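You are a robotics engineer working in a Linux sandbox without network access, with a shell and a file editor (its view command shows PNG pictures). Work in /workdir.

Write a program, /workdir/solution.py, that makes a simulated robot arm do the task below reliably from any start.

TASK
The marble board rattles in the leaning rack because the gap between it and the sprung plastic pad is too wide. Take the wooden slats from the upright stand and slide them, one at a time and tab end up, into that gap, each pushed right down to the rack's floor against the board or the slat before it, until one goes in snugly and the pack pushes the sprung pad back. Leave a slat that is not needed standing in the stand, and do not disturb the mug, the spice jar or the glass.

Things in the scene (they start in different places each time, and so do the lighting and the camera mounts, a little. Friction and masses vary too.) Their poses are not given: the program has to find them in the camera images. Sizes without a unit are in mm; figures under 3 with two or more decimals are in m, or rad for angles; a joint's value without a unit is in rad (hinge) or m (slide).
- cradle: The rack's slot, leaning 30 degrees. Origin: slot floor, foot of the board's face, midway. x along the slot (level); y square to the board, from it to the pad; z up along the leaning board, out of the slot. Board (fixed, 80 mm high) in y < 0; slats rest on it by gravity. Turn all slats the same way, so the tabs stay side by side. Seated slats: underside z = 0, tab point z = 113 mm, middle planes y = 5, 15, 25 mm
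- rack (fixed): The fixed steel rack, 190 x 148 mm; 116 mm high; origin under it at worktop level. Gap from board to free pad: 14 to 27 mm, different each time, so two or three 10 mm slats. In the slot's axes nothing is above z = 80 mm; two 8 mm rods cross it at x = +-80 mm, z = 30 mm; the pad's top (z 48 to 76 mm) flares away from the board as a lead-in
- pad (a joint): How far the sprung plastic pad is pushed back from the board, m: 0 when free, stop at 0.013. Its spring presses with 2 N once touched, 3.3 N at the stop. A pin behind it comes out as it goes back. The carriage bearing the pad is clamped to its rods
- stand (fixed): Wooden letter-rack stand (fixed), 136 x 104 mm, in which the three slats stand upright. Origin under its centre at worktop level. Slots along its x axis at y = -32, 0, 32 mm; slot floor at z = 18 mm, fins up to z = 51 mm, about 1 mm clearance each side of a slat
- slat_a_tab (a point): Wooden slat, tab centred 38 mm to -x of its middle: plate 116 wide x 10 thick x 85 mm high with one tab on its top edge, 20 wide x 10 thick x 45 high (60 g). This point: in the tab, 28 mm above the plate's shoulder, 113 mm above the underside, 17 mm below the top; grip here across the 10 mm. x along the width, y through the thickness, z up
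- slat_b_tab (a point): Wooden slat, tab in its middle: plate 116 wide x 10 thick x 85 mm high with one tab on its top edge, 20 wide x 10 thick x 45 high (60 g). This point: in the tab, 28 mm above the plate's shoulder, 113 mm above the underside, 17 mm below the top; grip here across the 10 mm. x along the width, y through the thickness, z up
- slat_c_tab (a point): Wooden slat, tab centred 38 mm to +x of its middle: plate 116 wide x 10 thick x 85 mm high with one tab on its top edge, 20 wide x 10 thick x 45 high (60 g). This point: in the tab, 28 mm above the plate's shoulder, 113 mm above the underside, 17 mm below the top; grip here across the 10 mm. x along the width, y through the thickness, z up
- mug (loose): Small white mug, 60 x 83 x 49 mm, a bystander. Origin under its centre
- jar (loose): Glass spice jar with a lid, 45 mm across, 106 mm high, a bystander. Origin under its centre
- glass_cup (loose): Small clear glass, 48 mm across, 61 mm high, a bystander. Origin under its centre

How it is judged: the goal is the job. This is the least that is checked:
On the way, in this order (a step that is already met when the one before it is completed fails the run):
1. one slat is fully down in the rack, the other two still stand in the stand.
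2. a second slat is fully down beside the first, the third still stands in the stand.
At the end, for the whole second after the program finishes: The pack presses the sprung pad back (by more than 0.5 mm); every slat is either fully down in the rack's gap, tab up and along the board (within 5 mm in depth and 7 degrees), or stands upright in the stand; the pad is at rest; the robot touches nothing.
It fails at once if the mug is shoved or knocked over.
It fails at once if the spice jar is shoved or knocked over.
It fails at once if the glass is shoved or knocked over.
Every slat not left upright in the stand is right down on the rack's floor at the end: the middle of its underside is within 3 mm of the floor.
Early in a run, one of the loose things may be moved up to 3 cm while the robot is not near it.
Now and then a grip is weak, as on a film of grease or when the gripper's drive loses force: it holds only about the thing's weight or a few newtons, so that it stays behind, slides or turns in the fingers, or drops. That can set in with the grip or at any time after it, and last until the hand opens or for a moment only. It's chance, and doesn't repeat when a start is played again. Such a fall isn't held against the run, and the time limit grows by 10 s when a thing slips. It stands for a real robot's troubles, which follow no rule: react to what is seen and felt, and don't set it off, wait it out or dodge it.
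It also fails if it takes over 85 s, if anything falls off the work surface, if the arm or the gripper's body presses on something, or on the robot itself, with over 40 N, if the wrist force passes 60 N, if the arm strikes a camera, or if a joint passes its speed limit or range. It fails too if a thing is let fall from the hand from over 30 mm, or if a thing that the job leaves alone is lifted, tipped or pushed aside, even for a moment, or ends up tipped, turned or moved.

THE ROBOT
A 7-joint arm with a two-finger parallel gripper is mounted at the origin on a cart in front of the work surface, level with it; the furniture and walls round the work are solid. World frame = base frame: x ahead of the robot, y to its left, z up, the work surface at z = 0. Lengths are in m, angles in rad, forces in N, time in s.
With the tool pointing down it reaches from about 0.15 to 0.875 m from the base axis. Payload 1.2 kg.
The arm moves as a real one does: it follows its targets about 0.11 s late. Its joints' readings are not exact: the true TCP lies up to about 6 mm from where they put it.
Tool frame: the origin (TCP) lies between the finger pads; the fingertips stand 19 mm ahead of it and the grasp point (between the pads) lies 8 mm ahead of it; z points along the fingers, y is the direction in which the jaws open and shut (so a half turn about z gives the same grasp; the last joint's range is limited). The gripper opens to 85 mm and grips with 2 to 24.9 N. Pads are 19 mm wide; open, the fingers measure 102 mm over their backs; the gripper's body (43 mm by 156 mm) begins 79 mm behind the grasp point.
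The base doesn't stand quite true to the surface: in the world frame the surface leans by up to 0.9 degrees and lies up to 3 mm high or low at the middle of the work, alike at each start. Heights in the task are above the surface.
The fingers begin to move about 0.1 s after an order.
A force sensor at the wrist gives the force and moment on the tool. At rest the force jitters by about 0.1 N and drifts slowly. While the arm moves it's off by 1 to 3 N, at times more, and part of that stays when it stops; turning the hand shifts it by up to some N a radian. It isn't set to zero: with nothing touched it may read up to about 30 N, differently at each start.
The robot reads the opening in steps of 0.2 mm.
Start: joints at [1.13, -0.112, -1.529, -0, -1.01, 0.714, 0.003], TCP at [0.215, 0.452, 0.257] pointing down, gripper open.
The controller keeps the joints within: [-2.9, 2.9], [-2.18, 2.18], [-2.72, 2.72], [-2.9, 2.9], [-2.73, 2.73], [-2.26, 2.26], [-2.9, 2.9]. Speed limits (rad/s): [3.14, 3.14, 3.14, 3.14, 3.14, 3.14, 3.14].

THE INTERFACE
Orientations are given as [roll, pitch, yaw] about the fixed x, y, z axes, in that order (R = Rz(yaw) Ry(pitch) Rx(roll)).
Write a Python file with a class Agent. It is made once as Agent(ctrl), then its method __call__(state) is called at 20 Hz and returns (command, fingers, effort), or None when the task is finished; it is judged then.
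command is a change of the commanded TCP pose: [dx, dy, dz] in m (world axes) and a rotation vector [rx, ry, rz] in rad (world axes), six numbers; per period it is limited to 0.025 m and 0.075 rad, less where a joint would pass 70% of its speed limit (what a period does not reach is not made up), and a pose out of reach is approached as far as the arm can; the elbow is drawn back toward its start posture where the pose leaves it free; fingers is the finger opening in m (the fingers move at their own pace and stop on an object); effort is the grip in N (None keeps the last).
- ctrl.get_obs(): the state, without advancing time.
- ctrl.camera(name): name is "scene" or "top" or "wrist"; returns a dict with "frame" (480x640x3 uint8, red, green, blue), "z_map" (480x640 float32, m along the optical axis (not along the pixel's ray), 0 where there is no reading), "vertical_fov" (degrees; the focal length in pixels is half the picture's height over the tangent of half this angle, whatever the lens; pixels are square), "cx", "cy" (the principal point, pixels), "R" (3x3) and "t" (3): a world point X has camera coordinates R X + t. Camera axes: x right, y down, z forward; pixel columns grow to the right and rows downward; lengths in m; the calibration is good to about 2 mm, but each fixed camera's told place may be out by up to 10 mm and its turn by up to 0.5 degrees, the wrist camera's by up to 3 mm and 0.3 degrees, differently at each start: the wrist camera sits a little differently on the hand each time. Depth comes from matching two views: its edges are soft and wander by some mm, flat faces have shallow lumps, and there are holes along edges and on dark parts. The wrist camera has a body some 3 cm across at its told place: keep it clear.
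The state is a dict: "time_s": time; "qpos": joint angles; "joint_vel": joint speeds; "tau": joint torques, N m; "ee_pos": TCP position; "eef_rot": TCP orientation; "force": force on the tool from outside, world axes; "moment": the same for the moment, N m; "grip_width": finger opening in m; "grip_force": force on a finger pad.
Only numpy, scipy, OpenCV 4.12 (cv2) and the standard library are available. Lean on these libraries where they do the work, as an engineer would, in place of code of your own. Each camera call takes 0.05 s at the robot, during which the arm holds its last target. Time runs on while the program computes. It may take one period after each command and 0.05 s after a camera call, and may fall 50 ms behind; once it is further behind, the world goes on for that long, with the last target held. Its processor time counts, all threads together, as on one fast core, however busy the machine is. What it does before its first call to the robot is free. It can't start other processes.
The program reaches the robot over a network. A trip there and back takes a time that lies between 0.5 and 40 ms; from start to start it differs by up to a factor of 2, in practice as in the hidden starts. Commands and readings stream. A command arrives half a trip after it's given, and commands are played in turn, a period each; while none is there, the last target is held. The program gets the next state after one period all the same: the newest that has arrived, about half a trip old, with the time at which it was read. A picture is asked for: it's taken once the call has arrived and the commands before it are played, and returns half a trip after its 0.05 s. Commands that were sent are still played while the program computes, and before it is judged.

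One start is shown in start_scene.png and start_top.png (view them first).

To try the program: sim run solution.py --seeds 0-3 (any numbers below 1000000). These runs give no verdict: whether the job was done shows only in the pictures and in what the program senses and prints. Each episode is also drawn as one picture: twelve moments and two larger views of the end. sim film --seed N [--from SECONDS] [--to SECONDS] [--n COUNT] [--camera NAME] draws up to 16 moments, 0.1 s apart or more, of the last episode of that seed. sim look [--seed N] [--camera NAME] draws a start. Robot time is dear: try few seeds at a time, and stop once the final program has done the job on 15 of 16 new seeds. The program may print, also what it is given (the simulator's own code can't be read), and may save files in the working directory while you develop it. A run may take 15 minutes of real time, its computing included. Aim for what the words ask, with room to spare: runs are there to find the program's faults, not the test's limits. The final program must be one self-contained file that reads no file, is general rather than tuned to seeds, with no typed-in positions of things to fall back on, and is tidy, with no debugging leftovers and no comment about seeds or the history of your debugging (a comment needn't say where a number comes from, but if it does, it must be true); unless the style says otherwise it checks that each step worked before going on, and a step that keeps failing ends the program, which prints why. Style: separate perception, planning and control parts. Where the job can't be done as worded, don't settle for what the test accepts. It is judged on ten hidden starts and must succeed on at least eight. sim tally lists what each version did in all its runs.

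```bash
cd /workdir; ls -la; sim --help; nproc; python3 -c "import sys;print(sys.version)"; python3 -c "import matplotlib"
```

View /workdir/start_scene.png

View /workdir/start_top.png

```text
total 892
drwxr-xr-x  3 agent agent   4096 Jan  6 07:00 .
drwxr-xr-x 23 root  root    4096 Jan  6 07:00 ..
drwxr-xr-x  2 agent agent   4096 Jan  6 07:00 pics
-rw-r--r--  1 agent agent 424325 Jan  1  1970 start_scene.png
-rw-r--r--  1 agent agent 474020 Jan  1  1970 start_top.png
usage: sim [-h] {run,look,film,tally} ...

positional arguments:
  {run,look,film,tally}

options:
  -h, --help            show this help message and exit
4
3.13.15 (main, Aug  5 2026, 12:25:43) [GCC 15.3.0]
Traceback (most recent call last):
  File "<string>", line 1, in <module>
    import matplotlib
ModuleNotFoundError: No module named 'matplotlib'
```

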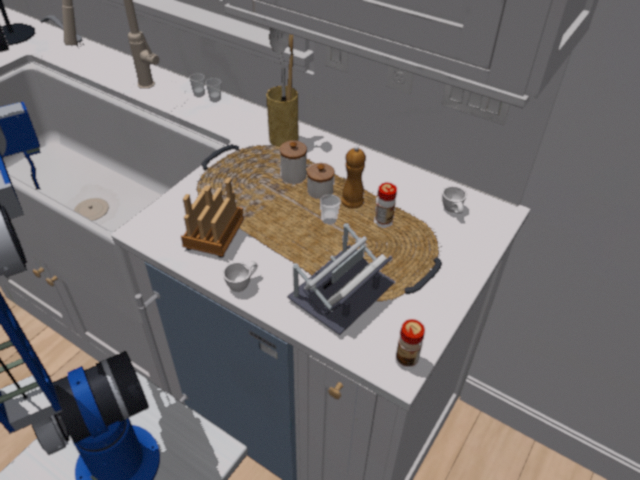

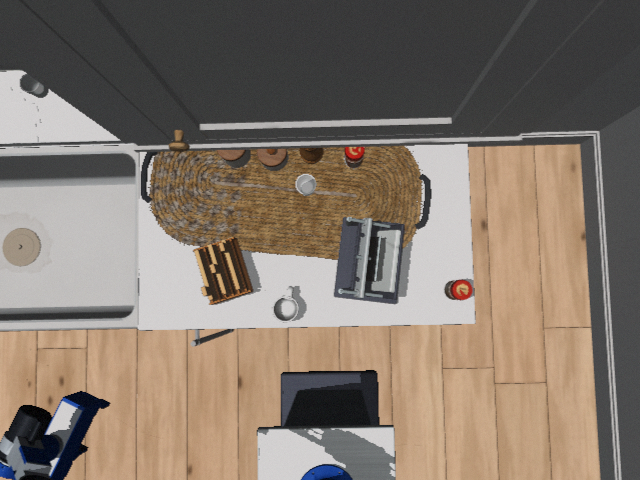

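```bash
cd /workdir; for c in run look film tally; do sim $c --help; done; ls pics; sim tally; python3 -c "import cv2,scipy,numpy;print(cv2.__version__,scipy.__version__,numpy.__version__)"
```

```bash
cd /workdir; for s in 1 2 3 4 5 6; do sim look --seed $s --camera top; done; sim look --seed 1 --camera wrist; ls pics
```

```text
usage: sim run [-h] [--seeds SEEDS] [--film] program

positional arguments:
  program

options:
  -h, --help     show this help message and exit
  --seeds SEEDS
  --film
usage: sim look [-h] [--seed SEED] [--camera CAMERA]

options:
  -h, --help       show this help message and exit
  --seed SEED
  --camera CAMERA
usage: sim film [-h] [--seed SEED] [--from START] [--to STOP] [--n N]
                [--camera CAMERA]

options:
  -h, --help       show this help message and exit
  --seed SEED
  --from START
  --to STOP
  --n N
  --camera CAMERA
usage: sim tally [-h] [program]

positional arguments:
  program

options:
  -h, --help  show this help message and exit
no runs yet
4.12.0 1.16.1 2.3.5
```

```text
picture: /workdir/pics/look_1.png
picture: /workdir/pics/look_2.png
picture: /workdir/pics/look_3.png
picture: /workdir/pics/look_4.png
picture: /workdir/pics/look_5.png
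picture: /workdir/pics/look_6.png
picture: /workdir/pics/look_7.png
look_1.png
look_2.png
look_3.png
look_4.png
look_5.png
look_6.png
look_7.png
```

```bash
cd /workdir; python3 -c "
import cv2,numpy as np
im=[cv2.imread(f'pics/look_{i}.png') for i in range(1,8)]
print([i.shape for i in im])
cv2.imwrite('m.png',np.vstack([np.hstack(im[0:3]),np.hstack(im[3:6])]))"
```

View /workdir/m.png

View /workdir/pics/look_7.png

```text
[(480, 640, 3), (480, 640, 3), (480, 640, 3), (480, 640, 3), (480, 640, 3), (480, 640, 3), (480, 640, 3)]
```

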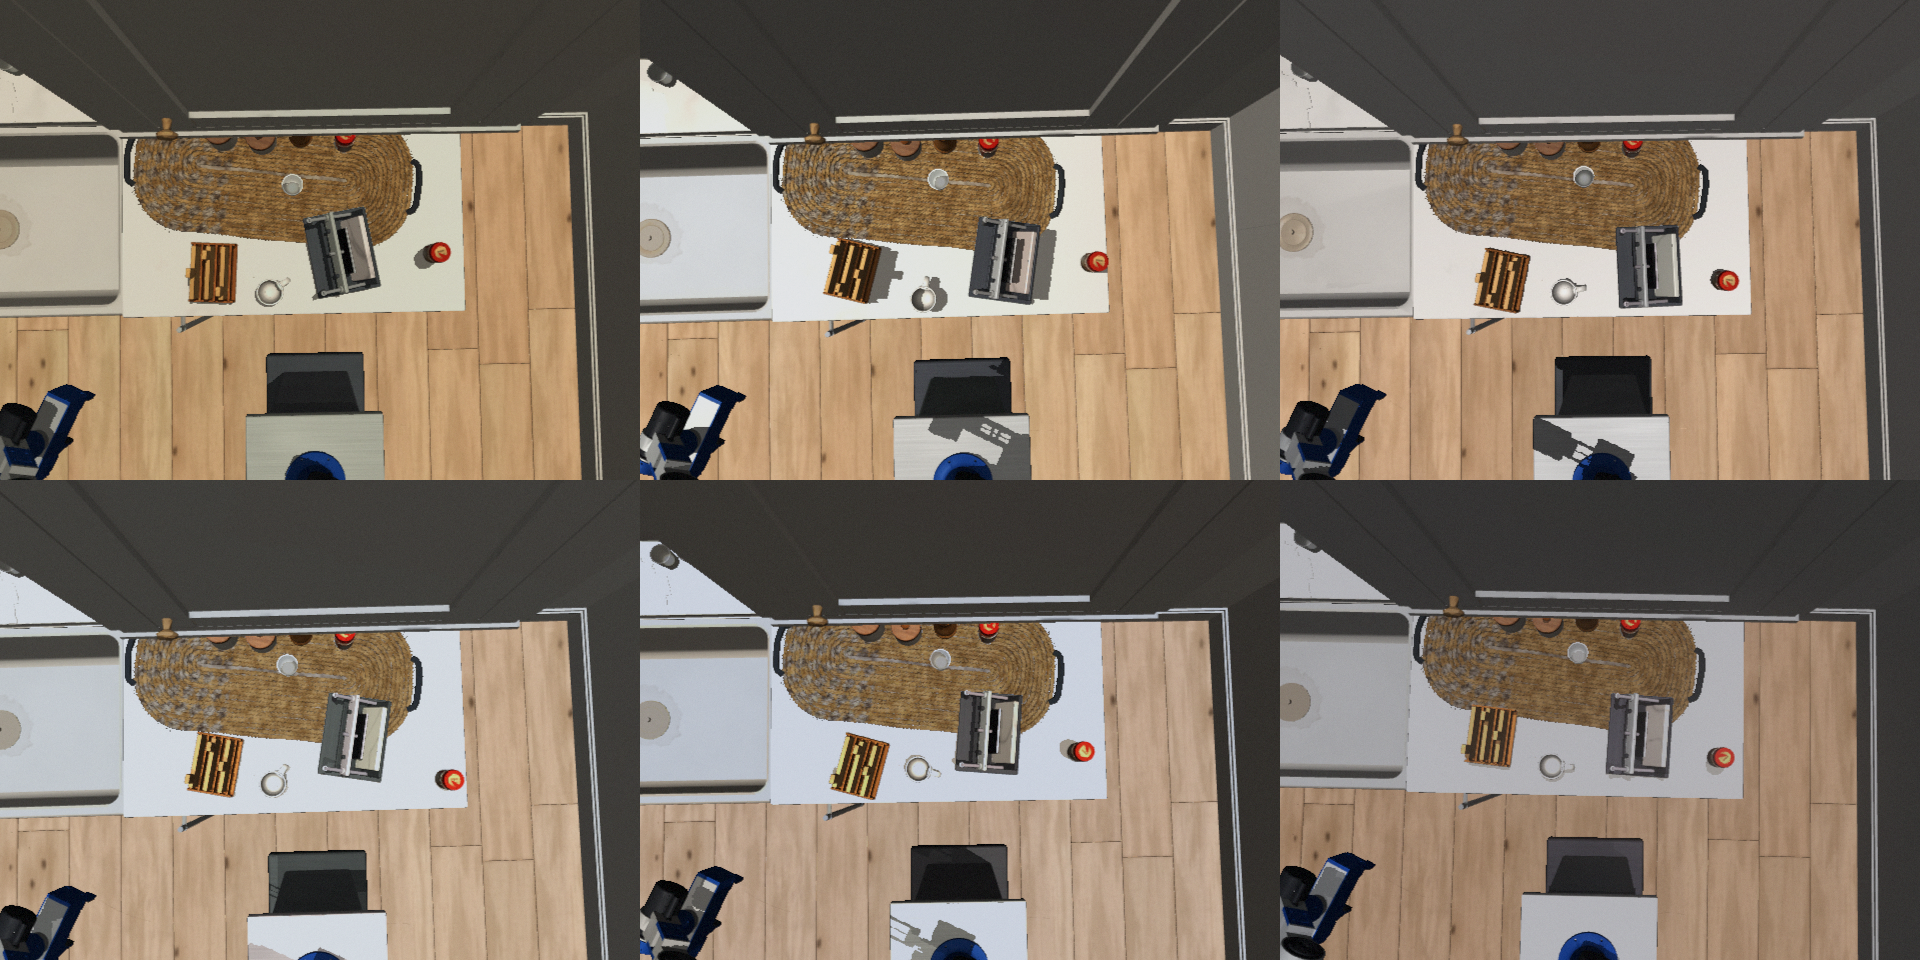

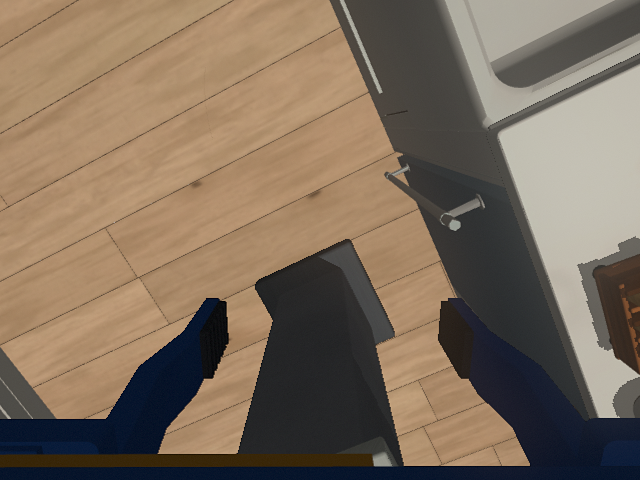

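```bash
cd /workdir; mkdir -p d; cat > p0.py <<'E'
import numpy as np, pickle, time, os
class Agent:
    def __init__(s, ctrl):
        s.c=ctrl
        o=ctrl.get_obs(); print(o)
        d={n:ctrl.camera(n) for n in ('top','scene','wrist')}
        d['obs']=o
        for n in ('top','scene','wrist'): print(n,{k:v for k,v in d[n].items() if k not in('frame','z_map')})
        pickle.dump(d,open('/workdir/d/s%d.pkl'%len(os.listdir('/workdir/d')),'wb'))
    def __call__(s,st):
        return None
E
time sim run p0.py --seeds 0; ls d pics
```

```text
seed 0: ran (1.46 s)
  peaks (forces smoothed over 0.04 s; joint_speed as a share of its limit): {'wrist_N': 0.14, 'joint_speed': 0.0}
  printed:
    {'time_s': 0.0, 'qpos': array([ 1.12708601, -0.10793107, -1.52945   ,  0.00275723, -1.01565567,
            0.71115821,  0.00333574]), 'joint_vel': array([-0.00077575, -0.00066126,  0.0001157 , -0.00262022, -0.00411463,
            0.00342357, -0.00046254]), 'tau': array([ 1.13161515e-01, -1.28316019e+01,  1.80040966e+01, -2.39740335e-01,
            1.24798834e+00,  5.33274719e-02,  7.03798839e-03]), 'ee_pos': array([0.21449579, 0.45022445, 0.2551887 ]), 'eef_rot': array([ 3.13888853, -0.00674863, -2.017414  ]), 'force': array([  7.418631  ,  14.24504779, -23.85958919]), 'moment': array([ 0.65227789, -0.09229987,  0.14644709]), 'grip_force': 0.0, 'grip_width': 0.08467200000000001}
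    top {'vertical_fov': 43.39872870620627, 'cx': 321.1455765014496, 'cy': 236.38734144209272, 'R': array([[-1.85807167e-04, -9.99983707e-01,  5.70536365e-03],
           [-9.97066767e-01, -2.51409155e-04, -7.65362625e-02],
           [ 7.65364499e-02, -5.70284947e-03, -9.97050475e-01]]), 't': array([1.06444290e-03, 5.92822103e-01, 1.37223914e+00])}
    scene {'vertical_fov': 44.3106156968949, 'cx': 311.922655187704, 'cy': 239.22459367667915, 'R': array([[ 0.54776095, -0.83639145, -0.02018145],
           [-0.58796525, -0.36767931, -0.72049205],
           [ 0.59519308,  0.4065234 , -0.69316947]]), 't': array([-0.32835163,  0.38873618,  0.99336793])}
    wrist {'vertical_fov': 60.76747511151909, 'cx': 319.3343612046953, 'cy': 245.37727749015707, 'R': array([[ 0.90120195, -0.43339395, -0.0021732 ],
           [-0.41733662, -0.8691429 ,  0.26536912],
           [-0.11689819, -0.23824421, -0.96414444]]), 't': array([0.00884985, 0.44780635, 0.52417917])}
1 run
d:
s0.pkl

pics:
look_1.png
look_2.png
look_3.png
look_4.png
look_5.png
look_6.png
look_7.png

real	0m3.894s
user	0m0.028s
sys	0m0.000s
```

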